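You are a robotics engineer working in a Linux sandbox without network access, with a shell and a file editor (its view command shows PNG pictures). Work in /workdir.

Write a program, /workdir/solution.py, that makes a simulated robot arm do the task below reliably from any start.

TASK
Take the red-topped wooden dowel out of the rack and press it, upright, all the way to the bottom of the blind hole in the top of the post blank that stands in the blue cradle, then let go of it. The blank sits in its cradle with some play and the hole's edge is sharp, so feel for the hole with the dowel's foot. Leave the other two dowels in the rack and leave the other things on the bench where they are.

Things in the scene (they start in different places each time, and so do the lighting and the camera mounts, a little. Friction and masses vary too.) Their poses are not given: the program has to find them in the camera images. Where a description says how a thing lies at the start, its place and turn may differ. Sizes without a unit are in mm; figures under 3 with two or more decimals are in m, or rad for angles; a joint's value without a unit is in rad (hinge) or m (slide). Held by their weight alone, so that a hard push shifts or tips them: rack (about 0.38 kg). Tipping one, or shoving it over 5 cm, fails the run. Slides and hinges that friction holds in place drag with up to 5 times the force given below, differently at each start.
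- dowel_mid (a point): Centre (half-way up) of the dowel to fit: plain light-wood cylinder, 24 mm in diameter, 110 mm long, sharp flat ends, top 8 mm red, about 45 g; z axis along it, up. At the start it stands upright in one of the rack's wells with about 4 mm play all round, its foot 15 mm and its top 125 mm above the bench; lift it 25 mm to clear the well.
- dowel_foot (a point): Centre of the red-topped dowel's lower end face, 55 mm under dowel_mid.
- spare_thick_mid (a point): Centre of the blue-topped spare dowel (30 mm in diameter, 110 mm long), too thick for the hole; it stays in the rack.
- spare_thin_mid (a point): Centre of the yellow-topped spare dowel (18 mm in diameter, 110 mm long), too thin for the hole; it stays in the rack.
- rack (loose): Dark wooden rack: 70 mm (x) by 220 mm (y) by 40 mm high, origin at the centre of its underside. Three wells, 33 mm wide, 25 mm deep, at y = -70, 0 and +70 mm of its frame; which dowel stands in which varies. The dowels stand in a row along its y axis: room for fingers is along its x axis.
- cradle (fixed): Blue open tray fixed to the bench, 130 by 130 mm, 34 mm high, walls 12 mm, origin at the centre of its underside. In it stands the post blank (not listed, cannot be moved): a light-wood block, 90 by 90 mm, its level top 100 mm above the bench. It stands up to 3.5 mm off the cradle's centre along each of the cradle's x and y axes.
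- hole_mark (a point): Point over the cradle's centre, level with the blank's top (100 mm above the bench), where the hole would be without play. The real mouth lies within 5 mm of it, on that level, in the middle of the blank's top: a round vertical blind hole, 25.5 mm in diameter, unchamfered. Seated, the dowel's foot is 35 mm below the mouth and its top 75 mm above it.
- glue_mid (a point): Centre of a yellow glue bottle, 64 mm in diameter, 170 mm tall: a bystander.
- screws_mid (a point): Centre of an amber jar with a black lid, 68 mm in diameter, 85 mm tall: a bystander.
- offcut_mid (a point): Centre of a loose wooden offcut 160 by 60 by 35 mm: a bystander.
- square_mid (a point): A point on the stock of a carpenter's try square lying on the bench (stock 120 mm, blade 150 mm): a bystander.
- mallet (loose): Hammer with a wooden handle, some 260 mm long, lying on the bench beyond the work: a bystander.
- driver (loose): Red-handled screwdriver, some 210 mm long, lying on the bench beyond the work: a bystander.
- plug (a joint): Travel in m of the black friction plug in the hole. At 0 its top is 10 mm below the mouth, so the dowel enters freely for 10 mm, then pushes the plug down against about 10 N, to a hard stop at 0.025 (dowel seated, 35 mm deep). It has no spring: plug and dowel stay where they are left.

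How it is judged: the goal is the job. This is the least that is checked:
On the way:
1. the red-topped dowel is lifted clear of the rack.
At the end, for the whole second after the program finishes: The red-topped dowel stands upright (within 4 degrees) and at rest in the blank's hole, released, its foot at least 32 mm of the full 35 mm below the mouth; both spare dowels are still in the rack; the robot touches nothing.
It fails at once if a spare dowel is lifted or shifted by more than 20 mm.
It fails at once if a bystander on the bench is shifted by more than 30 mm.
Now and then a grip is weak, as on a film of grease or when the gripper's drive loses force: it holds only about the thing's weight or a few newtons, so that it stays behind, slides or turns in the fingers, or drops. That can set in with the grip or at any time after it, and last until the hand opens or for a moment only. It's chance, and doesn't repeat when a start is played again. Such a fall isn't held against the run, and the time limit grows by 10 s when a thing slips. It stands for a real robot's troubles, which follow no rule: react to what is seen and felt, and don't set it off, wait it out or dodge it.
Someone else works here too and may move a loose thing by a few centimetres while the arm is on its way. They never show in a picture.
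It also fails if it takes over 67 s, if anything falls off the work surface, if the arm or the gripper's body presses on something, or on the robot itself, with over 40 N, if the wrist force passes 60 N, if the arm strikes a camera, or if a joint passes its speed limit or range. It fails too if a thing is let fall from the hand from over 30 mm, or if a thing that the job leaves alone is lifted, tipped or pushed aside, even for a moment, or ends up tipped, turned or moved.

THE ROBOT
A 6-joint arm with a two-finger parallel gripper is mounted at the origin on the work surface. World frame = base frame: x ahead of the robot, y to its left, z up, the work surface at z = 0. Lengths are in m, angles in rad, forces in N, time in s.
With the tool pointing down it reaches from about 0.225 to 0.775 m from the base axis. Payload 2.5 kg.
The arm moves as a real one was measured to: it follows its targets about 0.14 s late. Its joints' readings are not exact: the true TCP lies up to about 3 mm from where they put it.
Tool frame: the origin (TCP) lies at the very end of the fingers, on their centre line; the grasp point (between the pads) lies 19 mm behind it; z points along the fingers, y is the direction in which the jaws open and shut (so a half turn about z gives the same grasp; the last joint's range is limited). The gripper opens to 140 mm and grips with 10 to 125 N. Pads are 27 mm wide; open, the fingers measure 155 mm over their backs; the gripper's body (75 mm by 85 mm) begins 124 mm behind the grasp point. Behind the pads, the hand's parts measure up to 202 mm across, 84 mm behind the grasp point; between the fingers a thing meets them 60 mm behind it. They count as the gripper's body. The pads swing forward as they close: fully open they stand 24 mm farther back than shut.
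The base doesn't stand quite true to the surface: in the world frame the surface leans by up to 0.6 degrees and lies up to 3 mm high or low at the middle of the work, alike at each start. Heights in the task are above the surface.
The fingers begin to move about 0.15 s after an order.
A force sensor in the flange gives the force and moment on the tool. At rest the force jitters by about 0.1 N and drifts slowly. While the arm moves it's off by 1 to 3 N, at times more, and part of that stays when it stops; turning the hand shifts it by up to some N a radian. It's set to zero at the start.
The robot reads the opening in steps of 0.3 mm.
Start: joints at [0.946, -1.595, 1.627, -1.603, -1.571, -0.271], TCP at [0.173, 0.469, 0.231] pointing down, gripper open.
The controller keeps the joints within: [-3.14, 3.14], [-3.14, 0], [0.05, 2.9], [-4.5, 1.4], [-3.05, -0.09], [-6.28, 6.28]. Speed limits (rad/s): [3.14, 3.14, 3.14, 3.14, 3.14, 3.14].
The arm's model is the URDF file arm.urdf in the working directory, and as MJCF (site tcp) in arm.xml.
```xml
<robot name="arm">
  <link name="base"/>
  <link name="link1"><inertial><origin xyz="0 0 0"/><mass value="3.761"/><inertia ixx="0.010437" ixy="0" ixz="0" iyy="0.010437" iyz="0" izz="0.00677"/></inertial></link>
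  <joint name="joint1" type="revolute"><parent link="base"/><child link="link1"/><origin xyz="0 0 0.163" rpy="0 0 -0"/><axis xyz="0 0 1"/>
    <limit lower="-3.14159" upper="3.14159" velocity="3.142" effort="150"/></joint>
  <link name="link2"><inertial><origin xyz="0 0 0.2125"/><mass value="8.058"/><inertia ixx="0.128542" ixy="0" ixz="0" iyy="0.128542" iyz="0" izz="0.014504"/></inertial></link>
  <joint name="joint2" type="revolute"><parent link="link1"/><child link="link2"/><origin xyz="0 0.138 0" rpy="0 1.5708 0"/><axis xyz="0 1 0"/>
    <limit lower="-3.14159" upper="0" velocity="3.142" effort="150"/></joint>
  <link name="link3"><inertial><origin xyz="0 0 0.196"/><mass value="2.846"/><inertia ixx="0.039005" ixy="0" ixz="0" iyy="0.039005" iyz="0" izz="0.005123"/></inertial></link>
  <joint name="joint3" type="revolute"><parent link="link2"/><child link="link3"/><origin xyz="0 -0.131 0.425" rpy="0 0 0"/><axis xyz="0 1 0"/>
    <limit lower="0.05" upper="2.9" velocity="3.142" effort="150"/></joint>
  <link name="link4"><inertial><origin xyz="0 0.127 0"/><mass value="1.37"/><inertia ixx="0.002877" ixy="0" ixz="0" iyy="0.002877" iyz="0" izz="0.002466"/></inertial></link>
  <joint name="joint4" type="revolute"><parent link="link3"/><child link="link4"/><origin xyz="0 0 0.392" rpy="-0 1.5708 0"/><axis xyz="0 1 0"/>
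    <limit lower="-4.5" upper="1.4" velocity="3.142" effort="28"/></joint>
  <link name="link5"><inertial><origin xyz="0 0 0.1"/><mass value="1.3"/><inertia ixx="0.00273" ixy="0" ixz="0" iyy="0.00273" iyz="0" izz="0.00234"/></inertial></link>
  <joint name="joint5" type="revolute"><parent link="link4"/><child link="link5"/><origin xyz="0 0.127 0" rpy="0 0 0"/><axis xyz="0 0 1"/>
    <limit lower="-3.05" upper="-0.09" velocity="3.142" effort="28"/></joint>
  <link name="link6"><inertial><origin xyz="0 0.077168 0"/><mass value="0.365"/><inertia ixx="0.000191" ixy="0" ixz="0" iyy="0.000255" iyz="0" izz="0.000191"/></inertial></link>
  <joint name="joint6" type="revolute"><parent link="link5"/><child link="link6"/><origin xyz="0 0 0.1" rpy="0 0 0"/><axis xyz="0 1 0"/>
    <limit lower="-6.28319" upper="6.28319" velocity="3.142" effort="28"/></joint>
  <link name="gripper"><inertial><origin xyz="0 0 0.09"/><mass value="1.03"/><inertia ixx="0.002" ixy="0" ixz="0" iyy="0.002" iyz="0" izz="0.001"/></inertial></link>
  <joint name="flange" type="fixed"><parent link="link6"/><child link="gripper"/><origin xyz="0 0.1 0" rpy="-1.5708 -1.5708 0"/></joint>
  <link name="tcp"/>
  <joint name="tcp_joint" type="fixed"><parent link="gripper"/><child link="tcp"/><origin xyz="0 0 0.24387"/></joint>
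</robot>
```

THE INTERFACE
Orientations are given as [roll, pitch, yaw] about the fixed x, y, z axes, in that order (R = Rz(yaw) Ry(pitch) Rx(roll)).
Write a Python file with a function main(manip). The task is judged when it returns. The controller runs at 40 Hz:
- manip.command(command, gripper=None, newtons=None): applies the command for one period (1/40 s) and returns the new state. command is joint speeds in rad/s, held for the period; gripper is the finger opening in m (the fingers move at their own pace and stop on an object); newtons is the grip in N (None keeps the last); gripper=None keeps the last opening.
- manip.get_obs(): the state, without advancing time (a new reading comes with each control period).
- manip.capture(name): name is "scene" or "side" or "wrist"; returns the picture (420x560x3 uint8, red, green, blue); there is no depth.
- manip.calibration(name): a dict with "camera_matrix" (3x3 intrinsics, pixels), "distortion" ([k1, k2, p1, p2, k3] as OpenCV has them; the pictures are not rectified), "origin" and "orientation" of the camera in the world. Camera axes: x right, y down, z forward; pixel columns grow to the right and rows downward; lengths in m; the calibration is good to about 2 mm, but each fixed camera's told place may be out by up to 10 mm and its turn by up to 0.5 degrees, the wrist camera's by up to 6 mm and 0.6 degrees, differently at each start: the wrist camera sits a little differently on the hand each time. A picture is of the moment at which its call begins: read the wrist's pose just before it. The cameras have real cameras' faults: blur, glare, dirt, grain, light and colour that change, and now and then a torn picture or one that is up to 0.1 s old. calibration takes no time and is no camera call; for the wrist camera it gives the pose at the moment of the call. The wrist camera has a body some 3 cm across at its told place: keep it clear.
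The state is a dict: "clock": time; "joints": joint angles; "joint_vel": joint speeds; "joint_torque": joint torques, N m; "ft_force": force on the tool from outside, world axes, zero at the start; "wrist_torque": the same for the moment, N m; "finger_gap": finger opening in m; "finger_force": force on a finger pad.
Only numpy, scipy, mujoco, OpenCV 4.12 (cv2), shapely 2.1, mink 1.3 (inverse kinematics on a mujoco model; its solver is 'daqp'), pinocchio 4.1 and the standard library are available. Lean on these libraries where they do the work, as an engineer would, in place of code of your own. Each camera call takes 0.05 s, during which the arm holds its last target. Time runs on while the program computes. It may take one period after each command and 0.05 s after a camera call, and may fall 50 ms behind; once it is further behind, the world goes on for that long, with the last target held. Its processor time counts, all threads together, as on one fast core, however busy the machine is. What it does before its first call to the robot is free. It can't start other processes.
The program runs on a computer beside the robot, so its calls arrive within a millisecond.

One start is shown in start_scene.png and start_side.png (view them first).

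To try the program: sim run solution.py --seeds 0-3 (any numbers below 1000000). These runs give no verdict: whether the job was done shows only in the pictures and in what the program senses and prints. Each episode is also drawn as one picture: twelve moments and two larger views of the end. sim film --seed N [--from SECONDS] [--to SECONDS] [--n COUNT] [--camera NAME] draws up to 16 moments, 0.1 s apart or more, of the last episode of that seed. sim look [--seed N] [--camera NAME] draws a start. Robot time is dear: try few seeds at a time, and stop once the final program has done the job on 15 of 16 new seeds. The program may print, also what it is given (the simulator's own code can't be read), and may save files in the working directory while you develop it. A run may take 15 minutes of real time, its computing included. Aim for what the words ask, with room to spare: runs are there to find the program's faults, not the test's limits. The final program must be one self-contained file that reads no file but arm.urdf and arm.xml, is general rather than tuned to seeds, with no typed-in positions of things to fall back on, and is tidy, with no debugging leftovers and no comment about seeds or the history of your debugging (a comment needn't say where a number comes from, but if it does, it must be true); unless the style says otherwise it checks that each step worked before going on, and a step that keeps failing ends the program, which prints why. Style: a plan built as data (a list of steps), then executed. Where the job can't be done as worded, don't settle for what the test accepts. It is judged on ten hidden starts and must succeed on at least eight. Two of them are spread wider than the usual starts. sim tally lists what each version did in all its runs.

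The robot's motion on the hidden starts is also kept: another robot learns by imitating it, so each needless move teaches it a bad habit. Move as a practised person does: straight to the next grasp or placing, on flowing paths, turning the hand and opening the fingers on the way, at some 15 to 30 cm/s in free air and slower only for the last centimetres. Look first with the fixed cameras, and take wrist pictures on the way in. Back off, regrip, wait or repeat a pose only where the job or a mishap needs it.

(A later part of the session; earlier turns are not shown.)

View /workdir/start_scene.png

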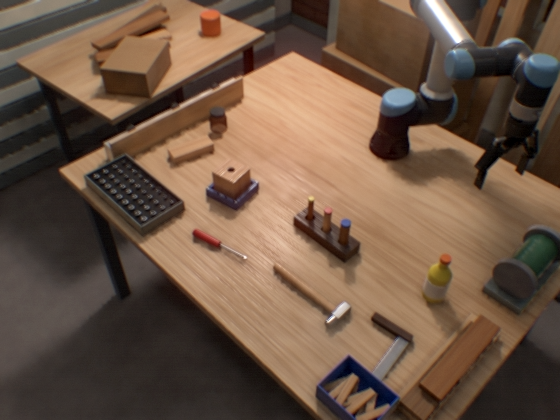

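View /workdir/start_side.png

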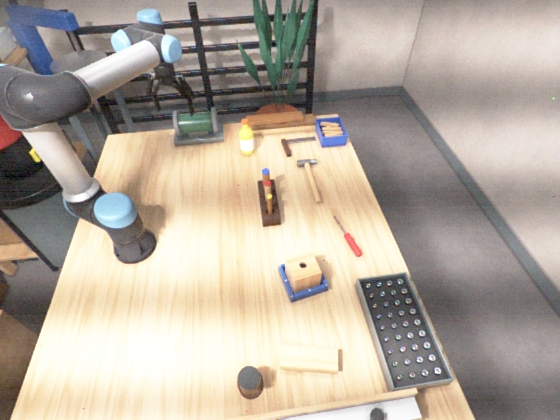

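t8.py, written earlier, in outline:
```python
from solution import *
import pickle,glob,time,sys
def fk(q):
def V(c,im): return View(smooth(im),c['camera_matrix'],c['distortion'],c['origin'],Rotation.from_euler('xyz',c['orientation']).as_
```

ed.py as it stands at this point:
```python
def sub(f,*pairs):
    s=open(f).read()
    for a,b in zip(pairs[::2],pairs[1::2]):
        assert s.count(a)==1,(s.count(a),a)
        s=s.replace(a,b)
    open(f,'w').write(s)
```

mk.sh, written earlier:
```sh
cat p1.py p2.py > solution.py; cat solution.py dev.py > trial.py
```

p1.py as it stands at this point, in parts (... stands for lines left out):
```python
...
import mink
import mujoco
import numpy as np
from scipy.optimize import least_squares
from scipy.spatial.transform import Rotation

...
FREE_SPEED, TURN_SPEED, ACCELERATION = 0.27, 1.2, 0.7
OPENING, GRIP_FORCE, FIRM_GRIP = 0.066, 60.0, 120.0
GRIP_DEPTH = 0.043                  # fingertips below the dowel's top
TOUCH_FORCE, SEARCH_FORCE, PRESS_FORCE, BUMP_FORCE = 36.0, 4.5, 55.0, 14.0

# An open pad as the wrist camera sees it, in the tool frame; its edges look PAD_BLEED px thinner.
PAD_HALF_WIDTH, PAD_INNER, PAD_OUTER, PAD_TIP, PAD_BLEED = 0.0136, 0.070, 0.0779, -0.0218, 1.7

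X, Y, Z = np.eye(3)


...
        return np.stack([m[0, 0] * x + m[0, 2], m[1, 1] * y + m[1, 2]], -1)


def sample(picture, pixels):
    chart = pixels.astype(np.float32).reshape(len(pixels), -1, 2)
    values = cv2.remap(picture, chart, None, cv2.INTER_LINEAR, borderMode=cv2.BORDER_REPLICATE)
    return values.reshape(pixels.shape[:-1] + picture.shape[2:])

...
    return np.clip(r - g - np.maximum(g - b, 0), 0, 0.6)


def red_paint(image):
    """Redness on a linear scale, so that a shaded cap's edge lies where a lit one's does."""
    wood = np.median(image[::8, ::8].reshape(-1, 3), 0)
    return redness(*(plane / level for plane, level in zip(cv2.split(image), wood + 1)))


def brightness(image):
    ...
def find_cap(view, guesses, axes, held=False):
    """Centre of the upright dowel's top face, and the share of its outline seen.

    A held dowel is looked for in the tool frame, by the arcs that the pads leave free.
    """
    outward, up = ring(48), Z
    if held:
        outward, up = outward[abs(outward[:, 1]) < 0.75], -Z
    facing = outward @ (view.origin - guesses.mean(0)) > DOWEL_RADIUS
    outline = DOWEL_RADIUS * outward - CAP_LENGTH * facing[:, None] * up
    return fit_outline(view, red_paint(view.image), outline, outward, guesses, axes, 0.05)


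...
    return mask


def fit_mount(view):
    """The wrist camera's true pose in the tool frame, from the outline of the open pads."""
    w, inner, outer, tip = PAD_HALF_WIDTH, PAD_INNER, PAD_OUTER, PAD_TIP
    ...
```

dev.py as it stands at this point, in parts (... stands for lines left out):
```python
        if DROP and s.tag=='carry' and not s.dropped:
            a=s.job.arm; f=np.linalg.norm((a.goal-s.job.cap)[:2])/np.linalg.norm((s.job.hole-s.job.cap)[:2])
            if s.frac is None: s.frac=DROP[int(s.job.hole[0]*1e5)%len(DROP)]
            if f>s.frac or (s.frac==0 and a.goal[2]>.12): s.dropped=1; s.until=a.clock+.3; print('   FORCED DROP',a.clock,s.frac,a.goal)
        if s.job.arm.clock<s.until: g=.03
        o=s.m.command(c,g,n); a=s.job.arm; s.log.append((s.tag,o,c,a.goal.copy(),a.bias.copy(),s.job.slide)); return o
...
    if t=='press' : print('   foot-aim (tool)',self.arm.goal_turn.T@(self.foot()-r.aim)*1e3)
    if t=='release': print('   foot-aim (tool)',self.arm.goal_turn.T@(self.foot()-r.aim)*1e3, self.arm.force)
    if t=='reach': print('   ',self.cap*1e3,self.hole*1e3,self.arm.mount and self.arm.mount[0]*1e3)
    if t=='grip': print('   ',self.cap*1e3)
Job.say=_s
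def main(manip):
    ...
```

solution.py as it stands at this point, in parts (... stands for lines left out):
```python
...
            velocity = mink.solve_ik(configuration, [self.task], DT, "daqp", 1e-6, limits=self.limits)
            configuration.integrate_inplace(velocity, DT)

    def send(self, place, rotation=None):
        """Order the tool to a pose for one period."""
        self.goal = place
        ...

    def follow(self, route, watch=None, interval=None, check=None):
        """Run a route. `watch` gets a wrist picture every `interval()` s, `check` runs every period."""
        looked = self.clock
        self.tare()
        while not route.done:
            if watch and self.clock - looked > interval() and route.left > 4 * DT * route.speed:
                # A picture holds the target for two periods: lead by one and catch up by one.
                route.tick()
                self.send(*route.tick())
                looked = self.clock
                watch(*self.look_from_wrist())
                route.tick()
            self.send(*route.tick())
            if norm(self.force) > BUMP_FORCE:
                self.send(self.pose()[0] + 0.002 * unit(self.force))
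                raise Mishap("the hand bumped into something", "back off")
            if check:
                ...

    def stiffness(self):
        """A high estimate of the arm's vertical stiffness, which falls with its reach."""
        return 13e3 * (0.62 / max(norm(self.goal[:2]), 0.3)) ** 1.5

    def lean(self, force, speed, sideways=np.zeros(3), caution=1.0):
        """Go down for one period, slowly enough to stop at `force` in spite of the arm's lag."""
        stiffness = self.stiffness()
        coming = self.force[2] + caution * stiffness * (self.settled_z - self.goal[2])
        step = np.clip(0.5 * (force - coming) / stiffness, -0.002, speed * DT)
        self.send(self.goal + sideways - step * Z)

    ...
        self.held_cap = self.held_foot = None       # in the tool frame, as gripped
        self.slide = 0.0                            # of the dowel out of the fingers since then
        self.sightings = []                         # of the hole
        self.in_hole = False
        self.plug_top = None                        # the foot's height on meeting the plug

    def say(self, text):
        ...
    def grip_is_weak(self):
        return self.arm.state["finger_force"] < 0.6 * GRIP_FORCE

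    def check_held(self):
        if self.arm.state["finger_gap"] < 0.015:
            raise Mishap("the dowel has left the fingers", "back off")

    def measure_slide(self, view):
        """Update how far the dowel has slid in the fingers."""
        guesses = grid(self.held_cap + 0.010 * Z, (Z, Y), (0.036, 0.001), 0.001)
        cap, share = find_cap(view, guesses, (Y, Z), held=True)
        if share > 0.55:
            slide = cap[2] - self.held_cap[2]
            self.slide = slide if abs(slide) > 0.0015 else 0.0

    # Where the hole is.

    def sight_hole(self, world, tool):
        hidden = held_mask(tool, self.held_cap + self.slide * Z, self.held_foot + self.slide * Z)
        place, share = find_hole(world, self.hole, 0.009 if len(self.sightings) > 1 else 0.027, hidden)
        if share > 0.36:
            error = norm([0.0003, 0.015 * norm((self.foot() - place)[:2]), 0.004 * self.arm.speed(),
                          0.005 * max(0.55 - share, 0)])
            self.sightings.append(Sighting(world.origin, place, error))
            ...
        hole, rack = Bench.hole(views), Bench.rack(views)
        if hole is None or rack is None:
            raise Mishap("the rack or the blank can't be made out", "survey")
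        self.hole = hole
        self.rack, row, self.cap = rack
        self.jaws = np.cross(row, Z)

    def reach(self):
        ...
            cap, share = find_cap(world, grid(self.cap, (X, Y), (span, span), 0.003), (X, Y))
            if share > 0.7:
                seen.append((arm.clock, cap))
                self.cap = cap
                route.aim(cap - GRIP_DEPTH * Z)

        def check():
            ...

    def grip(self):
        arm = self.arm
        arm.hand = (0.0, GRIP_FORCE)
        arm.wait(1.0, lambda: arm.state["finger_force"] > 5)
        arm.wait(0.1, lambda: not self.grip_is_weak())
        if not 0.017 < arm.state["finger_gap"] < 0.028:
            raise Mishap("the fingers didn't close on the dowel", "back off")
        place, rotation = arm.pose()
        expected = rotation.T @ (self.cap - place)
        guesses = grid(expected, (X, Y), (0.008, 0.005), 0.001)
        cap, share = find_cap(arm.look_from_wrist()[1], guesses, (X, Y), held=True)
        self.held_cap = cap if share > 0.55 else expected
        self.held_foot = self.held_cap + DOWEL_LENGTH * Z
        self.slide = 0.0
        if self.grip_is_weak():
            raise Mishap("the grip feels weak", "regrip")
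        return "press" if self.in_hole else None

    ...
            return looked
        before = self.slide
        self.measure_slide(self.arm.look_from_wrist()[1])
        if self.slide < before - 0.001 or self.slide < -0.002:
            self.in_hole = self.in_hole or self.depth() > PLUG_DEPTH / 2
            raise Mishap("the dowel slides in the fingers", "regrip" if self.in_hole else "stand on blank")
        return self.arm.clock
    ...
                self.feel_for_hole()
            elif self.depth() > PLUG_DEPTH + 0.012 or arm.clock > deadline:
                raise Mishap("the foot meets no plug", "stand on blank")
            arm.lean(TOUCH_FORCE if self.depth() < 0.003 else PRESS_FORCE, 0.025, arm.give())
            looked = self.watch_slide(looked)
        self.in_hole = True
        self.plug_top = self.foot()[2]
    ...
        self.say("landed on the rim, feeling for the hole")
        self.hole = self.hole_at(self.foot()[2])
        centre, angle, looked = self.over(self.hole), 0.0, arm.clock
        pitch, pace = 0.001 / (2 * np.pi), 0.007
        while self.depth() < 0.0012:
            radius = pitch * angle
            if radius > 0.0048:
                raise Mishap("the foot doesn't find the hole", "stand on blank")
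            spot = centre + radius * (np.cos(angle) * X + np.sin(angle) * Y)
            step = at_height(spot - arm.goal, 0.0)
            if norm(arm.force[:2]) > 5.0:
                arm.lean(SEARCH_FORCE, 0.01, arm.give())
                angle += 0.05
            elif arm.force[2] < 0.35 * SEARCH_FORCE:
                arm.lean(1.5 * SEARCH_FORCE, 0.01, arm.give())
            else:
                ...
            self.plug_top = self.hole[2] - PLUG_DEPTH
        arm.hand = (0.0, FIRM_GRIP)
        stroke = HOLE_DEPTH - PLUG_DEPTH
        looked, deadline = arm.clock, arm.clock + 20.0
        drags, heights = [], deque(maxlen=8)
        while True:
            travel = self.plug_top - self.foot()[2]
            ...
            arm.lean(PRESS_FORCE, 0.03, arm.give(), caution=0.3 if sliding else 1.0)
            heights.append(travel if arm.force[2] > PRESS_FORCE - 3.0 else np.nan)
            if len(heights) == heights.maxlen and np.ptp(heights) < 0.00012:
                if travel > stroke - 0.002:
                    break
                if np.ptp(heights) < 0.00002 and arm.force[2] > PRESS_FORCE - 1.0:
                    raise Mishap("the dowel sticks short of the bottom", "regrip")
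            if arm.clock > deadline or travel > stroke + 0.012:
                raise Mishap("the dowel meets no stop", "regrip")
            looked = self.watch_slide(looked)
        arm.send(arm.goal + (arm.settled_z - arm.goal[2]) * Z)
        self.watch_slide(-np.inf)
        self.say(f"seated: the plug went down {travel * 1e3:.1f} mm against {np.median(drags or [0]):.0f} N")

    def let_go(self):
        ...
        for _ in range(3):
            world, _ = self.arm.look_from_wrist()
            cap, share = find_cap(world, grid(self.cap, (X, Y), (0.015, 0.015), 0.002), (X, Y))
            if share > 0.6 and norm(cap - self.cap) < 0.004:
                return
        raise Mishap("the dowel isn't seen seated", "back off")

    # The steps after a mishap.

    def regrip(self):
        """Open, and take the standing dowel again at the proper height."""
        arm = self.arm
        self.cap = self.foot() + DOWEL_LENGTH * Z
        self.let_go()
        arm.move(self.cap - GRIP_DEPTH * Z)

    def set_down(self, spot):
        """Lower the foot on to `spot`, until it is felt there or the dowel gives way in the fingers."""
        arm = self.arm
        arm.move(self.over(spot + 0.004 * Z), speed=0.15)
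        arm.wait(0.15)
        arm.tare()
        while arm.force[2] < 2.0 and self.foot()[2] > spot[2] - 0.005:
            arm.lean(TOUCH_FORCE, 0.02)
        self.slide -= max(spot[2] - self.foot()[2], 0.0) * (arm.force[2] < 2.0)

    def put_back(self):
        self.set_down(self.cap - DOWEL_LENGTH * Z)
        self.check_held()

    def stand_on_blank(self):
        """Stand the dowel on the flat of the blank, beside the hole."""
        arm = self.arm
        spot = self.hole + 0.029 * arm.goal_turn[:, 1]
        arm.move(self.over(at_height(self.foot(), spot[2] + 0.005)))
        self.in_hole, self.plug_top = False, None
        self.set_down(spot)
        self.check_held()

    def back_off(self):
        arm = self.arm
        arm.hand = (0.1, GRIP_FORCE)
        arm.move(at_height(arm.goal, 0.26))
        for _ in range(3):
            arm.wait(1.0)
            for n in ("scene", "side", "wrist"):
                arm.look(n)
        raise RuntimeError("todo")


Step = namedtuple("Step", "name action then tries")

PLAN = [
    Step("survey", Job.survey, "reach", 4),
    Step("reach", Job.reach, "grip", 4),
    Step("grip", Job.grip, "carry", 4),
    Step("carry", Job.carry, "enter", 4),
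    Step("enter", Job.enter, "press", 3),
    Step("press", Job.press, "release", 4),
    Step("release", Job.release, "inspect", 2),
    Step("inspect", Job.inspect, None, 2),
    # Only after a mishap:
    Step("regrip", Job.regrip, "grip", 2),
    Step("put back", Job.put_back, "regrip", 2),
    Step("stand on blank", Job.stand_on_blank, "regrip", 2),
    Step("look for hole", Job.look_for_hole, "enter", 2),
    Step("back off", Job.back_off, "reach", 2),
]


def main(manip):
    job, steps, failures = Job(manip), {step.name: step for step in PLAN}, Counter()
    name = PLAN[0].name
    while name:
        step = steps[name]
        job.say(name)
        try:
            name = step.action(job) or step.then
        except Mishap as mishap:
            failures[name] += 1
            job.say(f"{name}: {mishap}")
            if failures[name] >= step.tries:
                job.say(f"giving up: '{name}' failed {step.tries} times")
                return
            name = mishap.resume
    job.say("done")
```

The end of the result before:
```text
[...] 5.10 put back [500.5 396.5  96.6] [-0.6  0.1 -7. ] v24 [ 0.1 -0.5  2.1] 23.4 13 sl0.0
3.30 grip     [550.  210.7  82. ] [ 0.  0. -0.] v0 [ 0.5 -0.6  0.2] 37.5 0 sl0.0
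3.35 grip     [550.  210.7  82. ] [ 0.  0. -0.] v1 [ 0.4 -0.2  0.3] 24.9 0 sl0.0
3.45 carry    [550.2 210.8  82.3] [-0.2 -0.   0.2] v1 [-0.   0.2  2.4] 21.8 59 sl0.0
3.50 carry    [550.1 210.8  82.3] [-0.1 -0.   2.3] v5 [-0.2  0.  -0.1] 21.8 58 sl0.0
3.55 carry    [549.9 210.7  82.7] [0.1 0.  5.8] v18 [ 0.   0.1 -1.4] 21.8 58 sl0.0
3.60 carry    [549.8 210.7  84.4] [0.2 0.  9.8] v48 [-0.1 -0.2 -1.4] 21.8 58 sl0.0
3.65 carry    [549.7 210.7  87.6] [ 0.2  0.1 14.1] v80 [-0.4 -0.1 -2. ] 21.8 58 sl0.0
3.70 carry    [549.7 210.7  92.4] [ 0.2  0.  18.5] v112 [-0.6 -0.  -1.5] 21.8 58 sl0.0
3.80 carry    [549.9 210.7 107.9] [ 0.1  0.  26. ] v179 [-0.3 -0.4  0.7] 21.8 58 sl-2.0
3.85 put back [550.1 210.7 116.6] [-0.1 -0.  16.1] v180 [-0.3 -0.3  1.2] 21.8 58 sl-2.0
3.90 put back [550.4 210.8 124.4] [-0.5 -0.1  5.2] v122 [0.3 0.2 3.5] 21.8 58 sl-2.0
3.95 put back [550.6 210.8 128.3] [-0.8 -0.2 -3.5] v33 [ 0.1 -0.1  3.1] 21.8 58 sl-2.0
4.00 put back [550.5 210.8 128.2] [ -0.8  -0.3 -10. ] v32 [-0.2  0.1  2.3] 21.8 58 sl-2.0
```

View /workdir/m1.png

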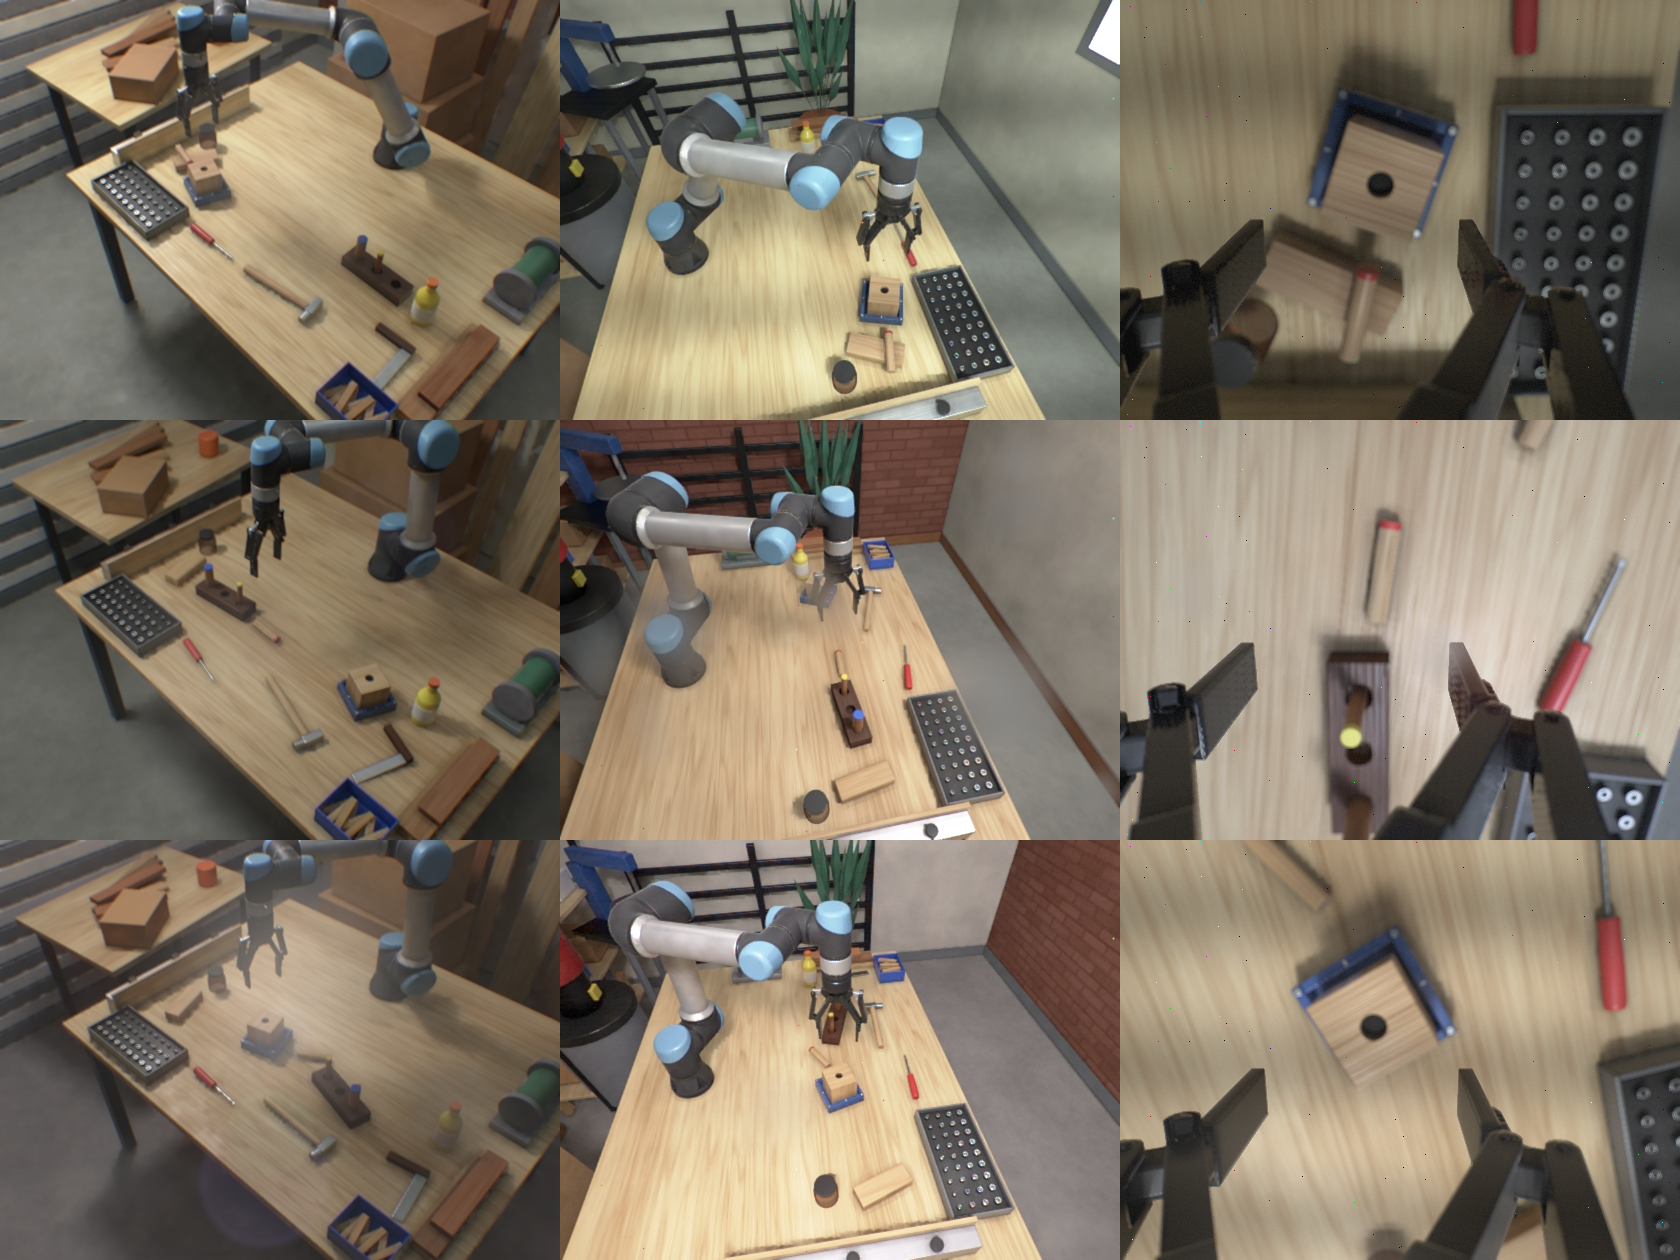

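```bash
cd /workdir; python - <<'E'
from t8 import *
log,pics=pickle.load(open('d/r21907397.pkl','rb'))
p,R=fk(pics[0][2]['joints']); v=V(*pics[0][3:]); mt=fit_mount(v.posed(R.T@(v.origin-p),R.T@v.rotation)); T=[]
for tag,n,o,c,im in pics:
    if n=='wrist' and 3<o['clock']<6.6:
        h=V(c,im).posed(mt.origin,mt.rotation); q,s=find_cap(h,grid(-.043*Z,(X,Y),(.008,.005),.001),(X,Y),True); print(tag,o['clock'],q*1e3,s,o['finger_gap'])
        T.append(np.vstack([im[170:340,180:300,::-1],cv2.cvtColor((red_paint(h.image)*420).astype('u1')[170:340,180:300],cv2.COLOR_GRAY2BGR)]))
cv2.imwrite('m1.png',cv2.resize(np.hstack(T),None,fx=2.5,fy=2.5))
E
```

View /workdir/m1.png

```text
grip 3.375 [  1.2   0.5 -43. ] 0.7692307692307693 0.021845
carry 3.725 [  0.9   0.5 -43. ] 0.6538461538461539 0.021845
grip 5.525 [  1.1   0.9 -43. ] 0.8846153846153846 0.021588
carry 5.875 [  0.5   0.3 -43. ] 0.6923076923076923 0.021588
carry 6.05 [ -0.  -0. -43.] 1.0 0.021588
carry 6.225 [  0.3  -0.5 -43. ] 0.8846153846153846 0.021588
carry 6.55 [  1.3   0.3 -43. ] 0.7692307692307693 0.021588
```

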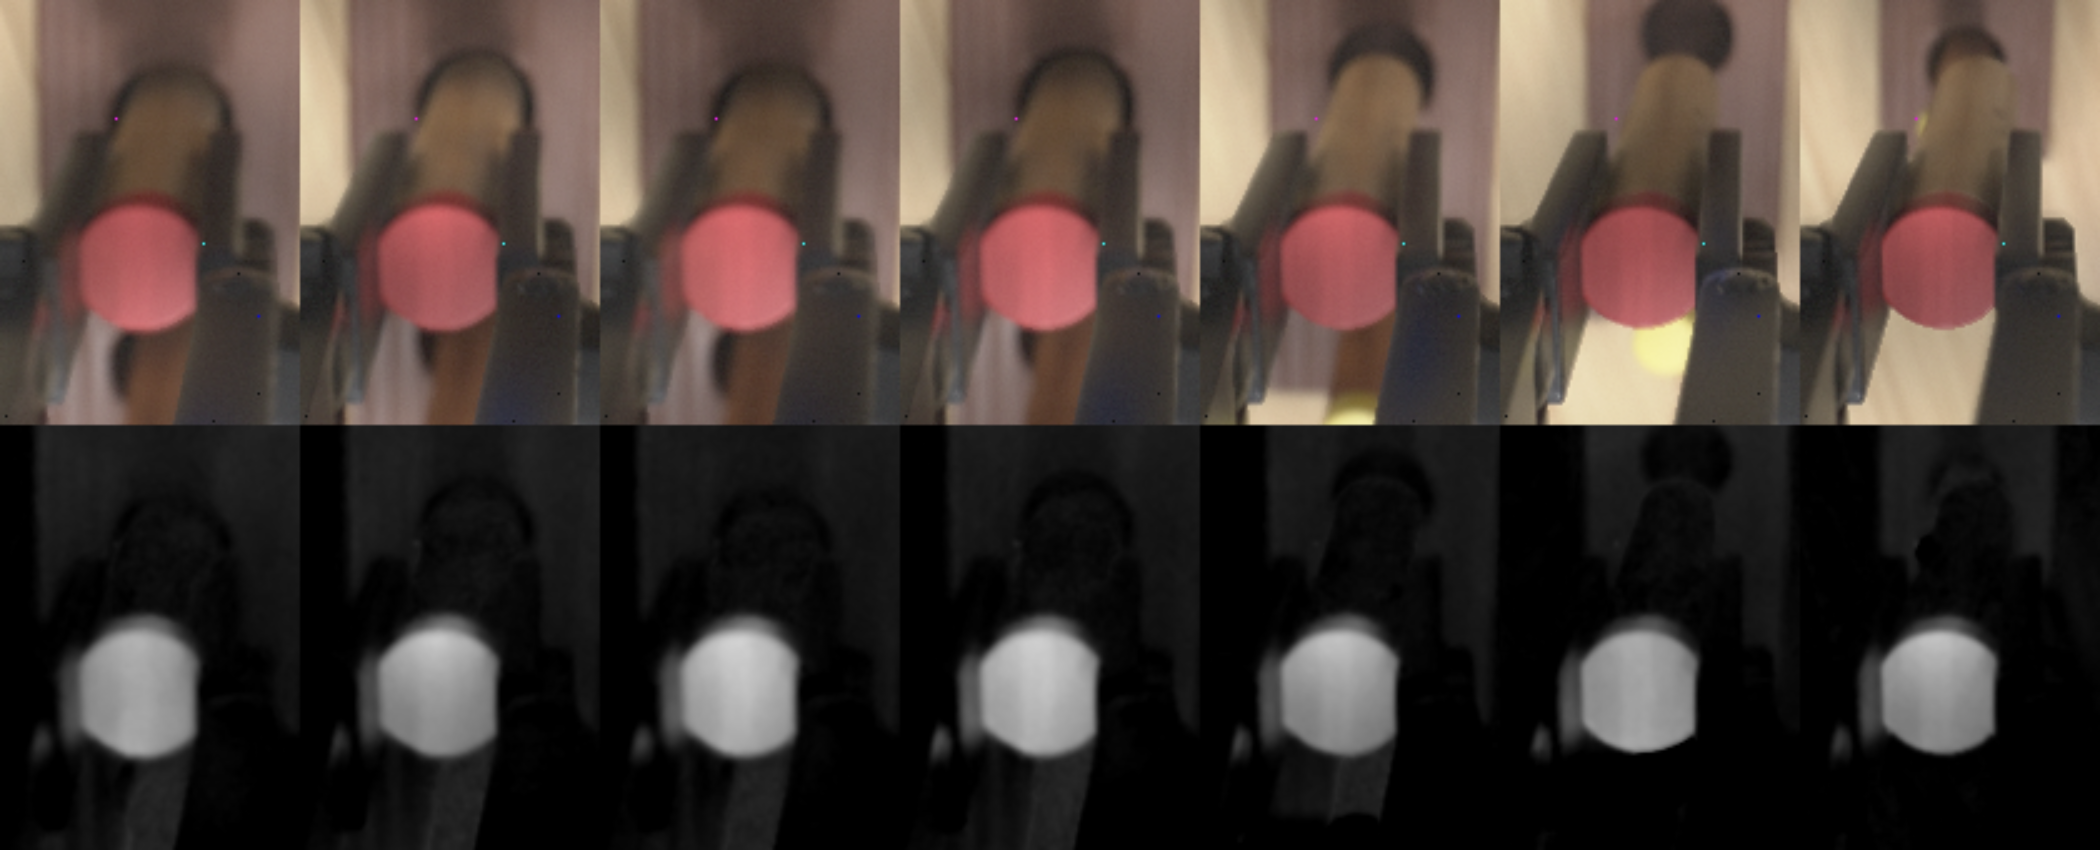

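```bash
cd /workdir; python - <<'E'
from ed import sub
sub('p1.py','''    A held dowel is looked for in the tool frame, by the arcs that the pads leave free.
    """
    outward, up = ring(48), Z
    if held:
        outward, up = outward[abs(outward[:, 1]) < 0.75], -Z
    facing = outward @ (view.origin - guesses.mean(0)) > DOWEL_RADIUS
    outline = DOWEL_RADIUS * outward - CAP_LENGTH * facing[:, None] * up
''','''    A held dowel is looked for in the tool frame, by the far rim, which the pads leave free.
    """
    outward = ring(96 if held else 48)
    if held:
        outward = outward[outward[:, 0] < -0.65]
    facing = outward @ (view.origin - guesses.mean(0)) > DOWEL_RADIUS
    outline = DOWEL_RADIUS * outward - CAP_LENGTH * facing[:, None] * Z
''',
'''def red_paint(image):
    """Redness on a linear scale, so that a shaded cap's edge lies where a lit one's does."""
    wood = np.median(image[::8, ::8].reshape(-1, 3), 0)
    return redness(*(plane / level for plane, level in zip(cv2.split(image), wood + 1)))
''','''def linear_colours(image):
    """Each colour plane over the bench wood's; on this scale shade doesn't move an edge."""
    return [p / (np.median(p[::8, ::8]) + 1) for p in cv2.split(image)]
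''','red_paint(view.image), outline, outward, guesses, axes, 0.05)','redness(*linear_colours(view.image)), outline, outward, guesses, axes, 0.05)',
'''

def sample(picture''','''
    def ray(self, pixel):
        flat = cv2.undistortPoints(np.float64([[pixel]]), self.matrix, self.distortion).ravel()
        return unit(self.rotation @ np.r_[flat, 1.0])


def sample(picture''',
'import least_squares','import least_squares, minimize',
'''def fit_mount(view):''','''def red_rays(view):
    """Lines of sight to the red patches that are small enough to be the cap, reddest first."""
    r, g, b = linear_colours(view.image)
    paint = redness(r, g, b)
    mask = cv2.morphologyEx(np.uint8((paint > 0.07) & (r > 1.35 * g)), cv2.MORPH_CLOSE, np.ones((5, 5)))
    count, labels, stats, centres = cv2.connectedComponentsWithStats(mask)
    found = []
    for i in range(1, count):
        left, top, width, height, area = stats[i]
        inside = min(left, top, mask.shape[1] - left - width, mask.shape[0] - top - height) > 1
        if inside and area > 35 and max(width, height) < 50:
            patch = labels == i
            if (g - b)[patch].mean() < 0.2 * (r - g)[patch].mean() and brightness(view.image)[patch].mean() > 15:
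                found.append((paint[patch].sum(), view.ray(centres[i])))
    return [ray for _, ray in sorted(found, key=lambda f: -f[0])]


def meet(origin_a, ray_a, origin_b, ray_b):
    """Where two lines of sight come closest, and how close."""
    a, b = np.linalg.lstsq(np.column_stack([ray_a, -ray_b]), origin_b - origin_a, rcond=None)[0]
    on_a, on_b = origin_a + a * ray_a, origin_b + b * ray_b
    return (on_a + on_b) / 2, norm(on_a - on_b)


def heading(yaw, dip):
    yaw, dip = np.broadcast_arrays(yaw, dip)
    return np.stack([np.cos(yaw) * np.cos(dip), np.sin(yaw) * np.cos(dip), -np.sin(dip)], -1)


def fit_fallen(views, band, dips):
    """Pose of a dowel in any attitude whose red band is near `band`: its top, and the way to its foot."""
    layers = [(v, cv2.log(v.image + 6), redness(*linear_colours(v.image))) for v in views]
    along = np.linspace(0.014, DOWEL_LENGTH - 0.006, 18)[:, None]
    across = np.linspace(-0.6, 0.6, 5)[:, None] * DOWEL_RADIUS

    def evidence(bands, axes):
        axes, total = axes[:, None], 0.0
        tops = bands[:, None] - CAP_LENGTH / 2 * axes
        for view, colours, paint in layers:
            def step(points, out):
                inner, outer = (sample(colours, view.project(points + d * out)) for d in (-0.002, 0.002))
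                return np.sqrt(np.linalg.norm((inner - outer).mean(1), axis=-1) + 0.02)

            sight = unit(tops - view.origin)
            side = unit(np.cross(axes, sight))
            for sign, part in itertools.product((-1, 1), np.split(along, 3)):
                total = total + step(tops + part * axes + sign * DOWEL_RADIUS * side, sign * side)
            onward = unit(axes - (axes * sight).sum(-1, keepdims=True) * sight)
            bulge = 0.9 * DOWEL_RADIUS * abs((axes * sight).sum(-1, keepdims=True)) * onward
            total = total + 2 * step(tops + DOWEL_LENGTH * axes + bulge + across * side, onward)
            red = sample(paint, view.project(bands[:, None] + 1.4 * across * side))
            total = total + 2 * red.mean(1) / (np.percentile(sample(paint, view.project(
                grid(band, (X, Y), (0.008, 0.008), 0.004))), 95) + 0.02)
        return total

    axes = heading(*np.meshgrid(np.radians(np.arange(0, 360, 2.0)), dips)).reshape(-1, 3)
    axes = axes[band[2] + DOWEL_LENGTH * axes[:, 2] > min(-0.002, band[2] - 0.001)]
    shifts = [0.003 * unit(np.cross(axes, Z)) * k for k in (-1, 0, 1)]
    scores = np.array([evidence(band + shift, axes) for shift in shifts])
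    k, best = np.unravel_index(scores.argmax(), scores.shape)

    def posed(x):
        return band + shifts[k][best] + 0.002 * x[:3], turn(0.03 * x[3:]) @ axes[best]

    def cost(x):
        return 0.03 * x @ x - evidence(*(part[None] for part in posed(x)))[0]

    x = np.zeros(6)
    if len(views) > 1:
        x = minimize(cost, x, method="Nelder-Mead",
                     options={"initial_simplex": np.vstack([x, np.eye(6)]), "maxfev": 120}).x
    middle, axis = posed(x)
    return middle - CAP_LENGTH / 2 * axis, axis


def fit_mount(view):''')
s=open('p2.py').read()
a=s.index('    # The steps after a mishap.'); b=s.index('Step = namedtuple')
s=s[:a]+'''    # The steps after a mishap.

    def regrip(self):
        """Open, and come round the standing dowel again, upright and at the proper height."""
        arm = self.arm
        foot = self.foot()
        self.cap = at_height(foot, (foot[2] if self.in_hole else self.floor) + DOWEL_LENGTH)
        self.let_go()
        arm.move(self.cap - GRIP_DEPTH * Z, pointing_down(arm.goal_turn[:, 1], arm.goal_turn))
        arm.wait(0.2)
        for _ in range(2):
            guesses = grid(self.cap, (X, Y), (0.014, 0.014), 0.002)
            cap, share = find_cap(arm.look_from_wrist()[0], guesses, (X, Y))
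            if share > 0.5:
                if norm(cap - self.cap) > 0.003 and not self.in_hole:
                    arm.move(cap - GRIP_DEPTH * Z)
                self.cap = cap
                return
        raise Mishap("the dowel isn't standing between the fingers", "back off")

    def set_down(self, spot):
        """Lower the foot on to `spot`, until it is felt there or the dowel must be giving way."""
        arm = self.arm
        if norm(self.foot() - spot) > 0.009:
            arm.move(self.over(spot + 0.008 * Z), speed=0.12)
        arm.wait(0.2)
        arm.tare()
        while arm.force[2] < 1.5 and self.foot()[2] > spot[2] - 0.008:
            arm.lean(TOUCH_FORCE, 0.02)
            self.check_held()
        self.floor, self.in_hole = spot[2], False

    def put_back(self):
        """Return a dowel that has only just been lifted to where it stood."""
        self.arm.wait(0.2)
        self.check_held()
        self.measure_slide(self.arm.look_from_wrist()[1])
        self.set_down(at_height(self.cap, self.floor))

    def beside_hole(self, rotation):
        return self.hole + 0.029 * unit(at_height(rotation[:, 1], 0.0))

    def stand_on_blank(self):
        """Stand the dowel on the flat of the blank, beside the hole."""
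        arm = self.arm
        spot = self.beside_hole(arm.goal_turn)
        if self.foot()[2] < spot[2] + 0.006:
            arm.move(self.over(at_height(self.foot(), spot[2] + 0.008)))
        self.set_down(spot)

    def back_off(self):
        """Get clear, with the dowel if it is still held."""
        arm = self.arm
        if self.holding():
            arm.move(arm.goal + 0.03 * Z)
            return "look for hole" if arm.goal_turn[2, 2] < -0.99 else "stand up"
        self.lost_at = arm.goal
        if arm.goal[2] < 0.2:
            arm.move(arm.goal - 0.07 * arm.goal_turn[:, 2], speed=0.15)
        self.in_hole = False

    def look_down_on(self, spot):
        """A still wrist picture from above with `spot` near its middle."""
        arm = self.arm
        rotation = pointing_down(arm.goal_turn[:, 1], arm.goal_turn)
        place = at_height(spot - 0.035 * rotation[:, 0] - 0.018 * rotation[:, 1], 0.0)
        place = at_height(unit(place) * np.clip(norm(place), 0.3, 0.71), LOOKOUT)
        if arm.goal[2] > 0.2:
            arm.move(place, rotation)
        else:
            arm.follow(Route([arm.goal, at_height(arm.goal, LOOKOUT), place], [(0.06, 0.06)],
                             arm.goal_turn, rotation, turning=(0.2, 1.0)))
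        arm.hand = (2 * PAD_INNER, GRIP_FORCE)
        arm.wait(0.7, lambda: arm.state["finger_gap"] > 0.11)
        arm.wait(0.25)
        return arm.look_from_wrist()[0]

    def find(self):
        """Look round for the dowel and take its pose from two wrist pictures."""
        ahead = self.arm.goal_turn[:, 0]
        spots = [self.lost_at + d * ahead for d in (0.0, 0.17, -0.17)] + [self.rack, self.hole]
        for spot in spots:
            first = self.look_down_on(spot)
            for ray in red_rays(first)[:2]:
                guess = first.origin + ray * (0.015 - first.origin[2]) / ray[2]
                top, axis = fit_fallen([first], guess, [0.0])
                middle, side = top + 0.03 * axis, np.cross(axis, Z)
                second = self.look_down_on(middle + 0.06 * side * np.sign(side @ (middle - first.origin)))
                meetings = [meet(first.origin, ray, second.origin, r) for r in red_rays(second)]
                meetings = [m for m in meetings if m[1] < 0.006 and -0.005 < m[0][2] < 0.225]
                if meetings:
                    return self.size_up([first, second], min(meetings, key=lambda m: m[1])[0])
        raise Mishap("the dowel is nowhere to be seen", "survey")

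    def size_up(self, views, band):
        """Work out how the found dowel lies, and so which step comes next."""
        top, axis = fit_fallen(views, band, np.radians(np.arange(-30, 91, 5)))
        in_well = abs(band[2] - RACK_CAPS) < 0.012 and norm((band - self.rack)[:2]) < 0.12
        self.in_hole = band[2] > 0.16 and norm((band - self.hole)[:2]) < (0.008 if self.sightings else 0.02)
        if in_well or band[2] > 0.16 or axis[2] < -0.95:
            self.floor = RACK_FLOOR if in_well else band[2] + 0.002 - DOWEL_LENGTH
            self.cap = at_height(band, self.floor + DOWEL_LENGTH)
            return "reach"
        if top[2] < 0.022 and abs(axis[2]) < 0.14:
            top, axis = at_height(top, DOWEL_RADIUS), unit(at_height(axis, 0.0))
        self.cap, self.axis = top, axis
        for view in views:
            self.sight_hole(view)
        if not self.sightings:
            self.sight_hole(self.look_down_on(self.hole))
        if not self.sightings:
            raise Mishap("the hole can't be seen", "find")
        return "pick up"

    def clearance(self, place, rotation):
        """The least distance from the hand at this pose to the rack, its dowels and the cradle."""
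        points = place + HAND_POINTS @ rotation.T
        rack = abs((points - self.rack) @ np.column_stack([self.jaws, np.cross(self.jaws, Z)]))
        post, height = np.linalg.norm((points - self.hole)[:, :2], axis=1), points[:, 2]
        solids = [(rack[:, 0] - 0.035, rack[:, 1] - 0.11, height - RACK_TOP),
                  (rack[:, 0] - 0.018, rack[:, 1] - 0.088, height - RACK_CAPS),
                  (post - 0.08, height - 0.034), (post - 0.058, height - BLANK_TOP)]
        return min(np.max(solid, 0).min() for solid in solids)

    def fallen_grasp(self):
        """A grasp across the fallen dowel, the hand leaning towards its top: place, rotation, TCP's least height."""
        arm, options = self.arm, []
        level = unit(at_height(self.axis, 0.0))
        for lean, along, flip in itertools.product(np.radians([35, 20, 50]), (0.04, 0.025, 0.055, 0.07), (1, -1)):
            z = np.sin(lean) * level - np.cos(lean) * Z
            y = flip * np.cross(Z, level)
            rotation = np.column_stack([np.cross(y, z), y, z])
            place = self.cap + along * self.axis
            place = place + (PAD_HALF_WIDTH * np.sin(lean) - DOWEL_RADIUS - 0.002) * Z
            if z @ self.axis < 0.25 or (lean, along) in self.tried:
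                continue
            spin = Rotation.from_matrix(rotation @ arm.goal_turn.T).magnitude()
            merit = (min(self.clearance(place, rotation), 0.015) / 0.003
                     - 2 * abs(lean - 0.61) - 30 * abs(along - 0.04) - 0.3 * spin)
            options.append((merit, (lean, along), place, rotation))
        for _, choice, place, rotation in sorted(options, key=lambda o: -o[0]):
            if arm.can_reach([place - 0.15 * rotation[:, 2], place], rotation):
                self.tried.append(choice)
                return place, rotation
        raise Mishap("there is no way to grasp the fallen dowel", "find")

    def pick_up(self):
        arm = self.arm
        place, rotation = self.fallen_grasp()
        arm.hand = (0.048, GRIP_FORCE)
        near = place + 0.012 * Z
        above = near - rotation[:, 2] * (0.2 - near[2]) / -rotation[2, 2]
        arm.follow(Route([arm.goal, above, near], [(0.06, 0.05)], arm.goal_turn, rotation,
                         landing=(0.06, 0.06), turning=(0.0, 1 - 0.12 / (norm(above - arm.goal) + norm(near - above)))))
        arm.wait(0.15)
        arm.tare()
        while arm.force[2] < 2.5 and arm.pose()[0][2] > place[2]:
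            arm.lean(TOUCH_FORCE, 0.02)
        if arm.pose()[0][2] > place[2] + 0.009:
            raise Mishap("something is in the fingers' way", "back off")
        arm.send(at_height(arm.goal, arm.pose()[0][2] + 0.0025))
        if not self.close():
            arm.hand = (0.048, GRIP_FORCE)
            arm.wait(0.4)
            raise Mishap("the fingers didn't get hold of the dowel", "back off")
        place, rotation = arm.pose()
        self.held_cap = rotation.T @ (self.cap - place) * [1, 0, 1]
        self.held_foot = self.held_cap + DOWEL_LENGTH * unit(rotation.T @ self.axis * [1, 0, 1])
        self.slide = 0.0

    def stand_up(self):
        """Lift the dowel, turn it upright and bring it over the blank."""
        arm = self.arm
        axis = arm.goal_turn @ unit(self.held_foot - self.held_cap)
        upright = Rotation.align_vectors([-Z], [axis])[0].as_matrix() @ arm.goal_turn
        for swing in np.radians([0, 30, -30, 60, -60, 90, -90, 120, -120, 150, -150]):
            rotation = turn(swing * Z) @ upright
            end = self.beside_hole(rotation) + 0.012 * Z - rotation @ self.held_foot
            level = end[2] + 0.06
            points = [arm.goal, at_height(arm.goal, level), at_height(end, level), end]
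            if arm.can_reach(points[1:], rotation):
                length = sum(norm(b - a) for a, b in zip(points, points[1:]))
                turning = (0.6 * max(level - arm.goal[2], 0.0) / length, 1 - 0.03 / length)
                arm.follow(Route(points, [(0.05, 0.05), (0.04, 0.03)], arm.goal_turn, rotation, turning=turning),
                           check=self.check_held)
                return
        raise Mishap("the arm can't turn the dowel upright", "stand up")

    def stop(self):
        """Leave a dowel that is in the hole there, with the hand clear of it."""
        if self.in_hole and self.holding():
            self.release()


'''+s[b:]
open('p2.py','w').write(s)
sub('p2.py',
'''    Step("back off", Job.back_off, "reach", 2),
''','''    Step("back off", Job.back_off, "find", 3),
    Step("find", Job.find, None, 2),
    Step("pick up", Job.pick_up, "stand up", 3),
    Step("stand up", Job.stand_up, "stand on blank", 3),
''','''times")
                return''','''times")
                return job.stop()''',
'''        self.in_hole = False
        self.plug_top = None  ''','''        self.rack = self.lost_at = None
        self.floor = RACK_FLOOR                     # the height on which the dowel last stood
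        self.axis, self.tried = None, []            # of a fallen dowel, top to foot; grasps tried on it
        self.in_hole = False
        self.plug_top = None  ''',
'''    def check_held(self):
        if self.arm.state["finger_gap"] < 0.015:
''','''    def holding(self):
        return 0.017 < self.arm.state["finger_gap"] < 0.028

    def close(self):
        """Close the fingers; True if they meet the dowel and hold it firmly."""
        arm = self.arm
        arm.hand = (0.0, GRIP_FORCE)
        arm.wait(1.0, lambda: arm.state["finger_force"] > 5)
        arm.wait(0.1, lambda: not self.grip_is_weak())
        return self.holding() and not self.grip_is_weak()

    def check_held(self):
        if not self.holding():
''','''        arm.hand = (0.0, GRIP_FORCE)
        arm.wait(1.0, lambda: arm.state["finger_force"] > 5)
        arm.wait(0.1, lambda: not self.grip_is_weak())
        if not 0.017 < arm.state["finger_gap"] < 0.028:
''','''        firm = self.close()
        if not self.holding():
            arm.hand = (OPENING, GRIP_FORCE)
            arm.wait(0.3)
''','''        if self.grip_is_weak():
            raise Mishap("the grip feels''','''        if not firm:
            raise Mishap("the grip feels''',
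'''        if share > 0.55:
            slide = cap[2] - self.held_cap[2]
            self.slide = slide if abs(slide) > 0.0015 else 0.0''','''        if share > 0.65:
            slide = cap[2] - self.held_cap[2]
            self.slide = slide if abs(slide) > 0.002 else 0.0''','cap if share > 0.55 else','cap if share > 0.65 else',
'''    def sight_hole(self, world, tool):
        hidden = held_mask(tool, self.held_cap + self.slide * Z, self.held_foot + self.slide * Z)
''','''    def sight_hole(self, world, tool=None):
        """Look for the hole in a wrist picture; `tool` is given when the dowel is in the hand."""
        hidden = tool and held_mask(tool, self.held_cap + self.slide * Z, self.held_foot + self.slide * Z)
''','''        if share > 0.36:
            error = norm([0.0003, 0.015 * norm((self.foot() - place)[:2]), 0.004''','''        if share > (0.36 if tool else 0.8):
            aside = norm((self.foot() - place)[:2]) if tool else 0.1
            error = norm([0.0003, 0.015 * aside, 0.004''',
'''        self.hole = hole
        self.rack, row, self.cap = rack
''','''        self.hole = self.hole if self.sightings else hole
        self.rack, row, self.cap = rack
        self.floor = RACK_FLOOR
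''',
'''                self.cap = cap
                route.aim(''','''                if self.floor == RACK_FLOOR:
                    self.rack = self.rack + cap - self.cap
                self.cap = cap
                route.aim(''',
'''        looked = self.clock
        self.tare()
        while not route.done:
''','''        looked = self.clock
        while not route.done:
            before = self.goal
''','''            if norm(self.force) > BUMP_FORCE:
''','''            if norm(self.force) < 0.4 * BUMP_FORCE:
                self.bias = self.bias + 0.05 * self.force       # the sensor's zero wanders on the way
            elif norm(self.force) > BUMP_FORCE and unit(self.force) @ unit(self.goal - before) < 0.3:
''',
'''    def send(self, place, rotation=None):''','''    def can_reach(self, places, rotation):
        """Whether the tool can pass `places`, ending turned to `rotation`, well inside the arm's range."""
        route = Route([self.goal, *places], [(0.03, 0.03)] * (len(places) - 1), self.goal_turn, rotation)
        self.probe.update(self.target.q)
        for i in np.linspace(0, len(route.path) - 1, 25).astype(int):
            self.solve(self.probe, route.path[i], turn(route.turned(route.marks[i]) * route.spin) @ self.goal_turn, 3)
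            q = self.probe.q
            wrist = self.probe.get_transform_frame_to_world("link5", "body").translation()
            reached = self.probe.get_transform_frame_to_world("tcp", "site").translation()
            if (norm(reached - route.path[i]) > 0.002 or norm(wrist[:2]) < 0.27 or not 0.35 < q[2] < 2.5
                    or not -3.3 < q[3] < -0.3 or not -2.7 < q[4] < -0.45 or abs(q[5]) > 5.5):
                return False
        return True

    def send(self, place, rotation=None):''',
'13e3 * (0.62 / max(norm(self.goal[:2]), 0.3)) ** 1.5','14e3 * 0.6 / max(norm(self.goal[:2]), 0.3)',
'''caution=1.0):
        """Go down for one period, slowly enough to stop at `force` in spite of the arm's lag."""
''','''caution=1.0, free=0.0):
        """Go down for one period, slowly enough to stop at `force` in spite of the arm's lag.

        `free` is how far the way is known to be clear; `caution` is below 1 where no hard stop is near.
        """
''','(self.settled_z - self.goal[2])\n        step','max(self.settled_z - self.goal[2] - free, -0.001)\n        step',
'''            arm.lean(TOUCH_FORCE if self.depth() < 0.003 else PRESS_FORCE, 0.025, arm.give())
''','''            depth = self.depth()
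            arm.lean(TOUCH_FORCE, 0.025, arm.give(), 0.5 if depth > 0.004 else 1.0, max(-depth - 0.003, 0.0))
''',
'''            if radius > 0.0048:
''','''            if walled > 40:         # held from all sides: this is the plug, and the foot is in already
                self.hole = self.hole + PLUG_DEPTH * Z
                break
            if radius > 0.0048:
''','''                angle += 0.05
''','''                angle, walled = angle + 0.15, walled + 1
''','pitch, pace = 0.001 / (2 * np.pi), 0.007','pitch, pace, walled = 0.001 / (2 * np.pi), 0.007, 0',
'''        looked, deadline = arm.clock, arm.clock + 20.0
''','''        looked, deadline = arm.clock - 0.2, arm.clock + 20.0
''',
'''                if travel > stroke - 0.002:
                    break
                if np.ptp(heights) < 0.00002 and arm.force[2] > PRESS_FORCE - 1.0:
                    raise Mishap("the dowel sticks short of the bottom", "regrip")
''','''                if travel > stroke - 0.002:
                    break
                if np.ptp(heights) < 0.00003 and arm.force[2] > PRESS_FORCE - 1.0:
                    arm.send(at_height(arm.goal, arm.pose()[0][2] + 0.001))
                    if travel > 0.003:
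                        raise Mishap("the dowel sticks short of the bottom", "regrip")
                    self.hole, self.in_hole, self.plug_top = self.hole_at(self.foot()[2]), False, None
                    arm.wait(0.3)
                    raise Mishap("what seemed the plug is the rim", "enter")
''',
'''        if self.slide < before - 0.001 or self.slide < -0.002:
''','''        if self.slide > before + 0.001 and self.plug_top is not None:
            self.plug_top -= self.slide - before        # it can only have slid out before it met the plug
        if self.slide < before - 0.001:
''',
'''        arm.send(arm.goal + (arm.settled_z - arm.goal[2]) * Z)
''','''        arm.send(at_height(arm.goal, arm.settled_z))
''',
'norm(cap - self.cap) < 0.004:\n                return\n','norm(cap - self.cap) < 0.005:\n                return\n',
'''hand leaning towards its top: place, rotation, TCP's least height."""''','''hand leaning towards its top: the tool's place and rotation."""''')
sub('p1.py','''X, Y, Z = np''','''# Points on the outside of the fingers, knuckles, body and camera, in the tool frame.
HAND_POINTS = np.array([(i * x, j * y, z) for i in (-1, 1) for j in (-1, 0.5, 1) for x, y, z in (
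    (0.014, 0.033, 0.0), (0.014, 0.033, -0.03), (0.014, 0.045, -0.06), (0.02, 0.07, -0.1),
    (0.038, 0.05, -0.145), (0.04, 0.045, -0.2))] + [(0.1, 0.018, -0.21)])

X, Y, Z = np''','for j in (-1, 0.5, 1)','for j in (-1, 1)','TOUCH_FORCE, SEARCH','LOOKOUT = 0.28                      # height from which the hand looks for a lost dowel\nTOUCH_FORCE, SEARCH')
sub('dev.py','if f>s.frac or (s.frac==0 and a.goal[2]>.12)','if f>s.frac and a.goal[2]>.12',"    if t=='grip'","    if t=='pick up': print('    lying',self.cap*1e3,self.axis)\n    if t=='grip'")
E
sed -i 's/DROP=\[0,.1,.25,.4,.55,.7,.85,.97\]/DROP=[-1,.05,.15,.3,.45,.6,.75,.9,.97]/' mk.sh; sh mk.sh; cat > t9.py <<'E'
from t8 import *
T=[]
for f in ['r21905001','r21902521','r21907397']:
    log,pics=pickle.load(open(f'd/{f}.pkl','rb')); v=V(*pics[-1][3:]); im=pics[-1][4][...,::-1].copy()
    for ray in red_rays(v):
        t=time.time();g=v.origin+ray*(.015-v.origin[2])/ray[2]; top,ax=fit_fallen([v],g,[0.]); print(f,top*1e3,ax,time.time()-t)
        a,b=v.project([top,top+.11*ax]).astype(int); cv2.line(im,tuple(a),tuple(b),(0,255,0))
    T.append(im)
cv2.imwrite('m1.png',np.hstack(T))
E
python t9.py
```

View /workdir/m1.png

```text
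r21905001 [ 614.  -458.8   15. ] [-0.9  0.5  0. ] 0.0319514274597168
r21902521 [554.7 -16.6  15. ] [-0. -1.  0.] 0.024169921875
r21902521 [ 563.4 -167.8   15. ] [ 0.1 -1.   0. ] 0.026332616806030273
```

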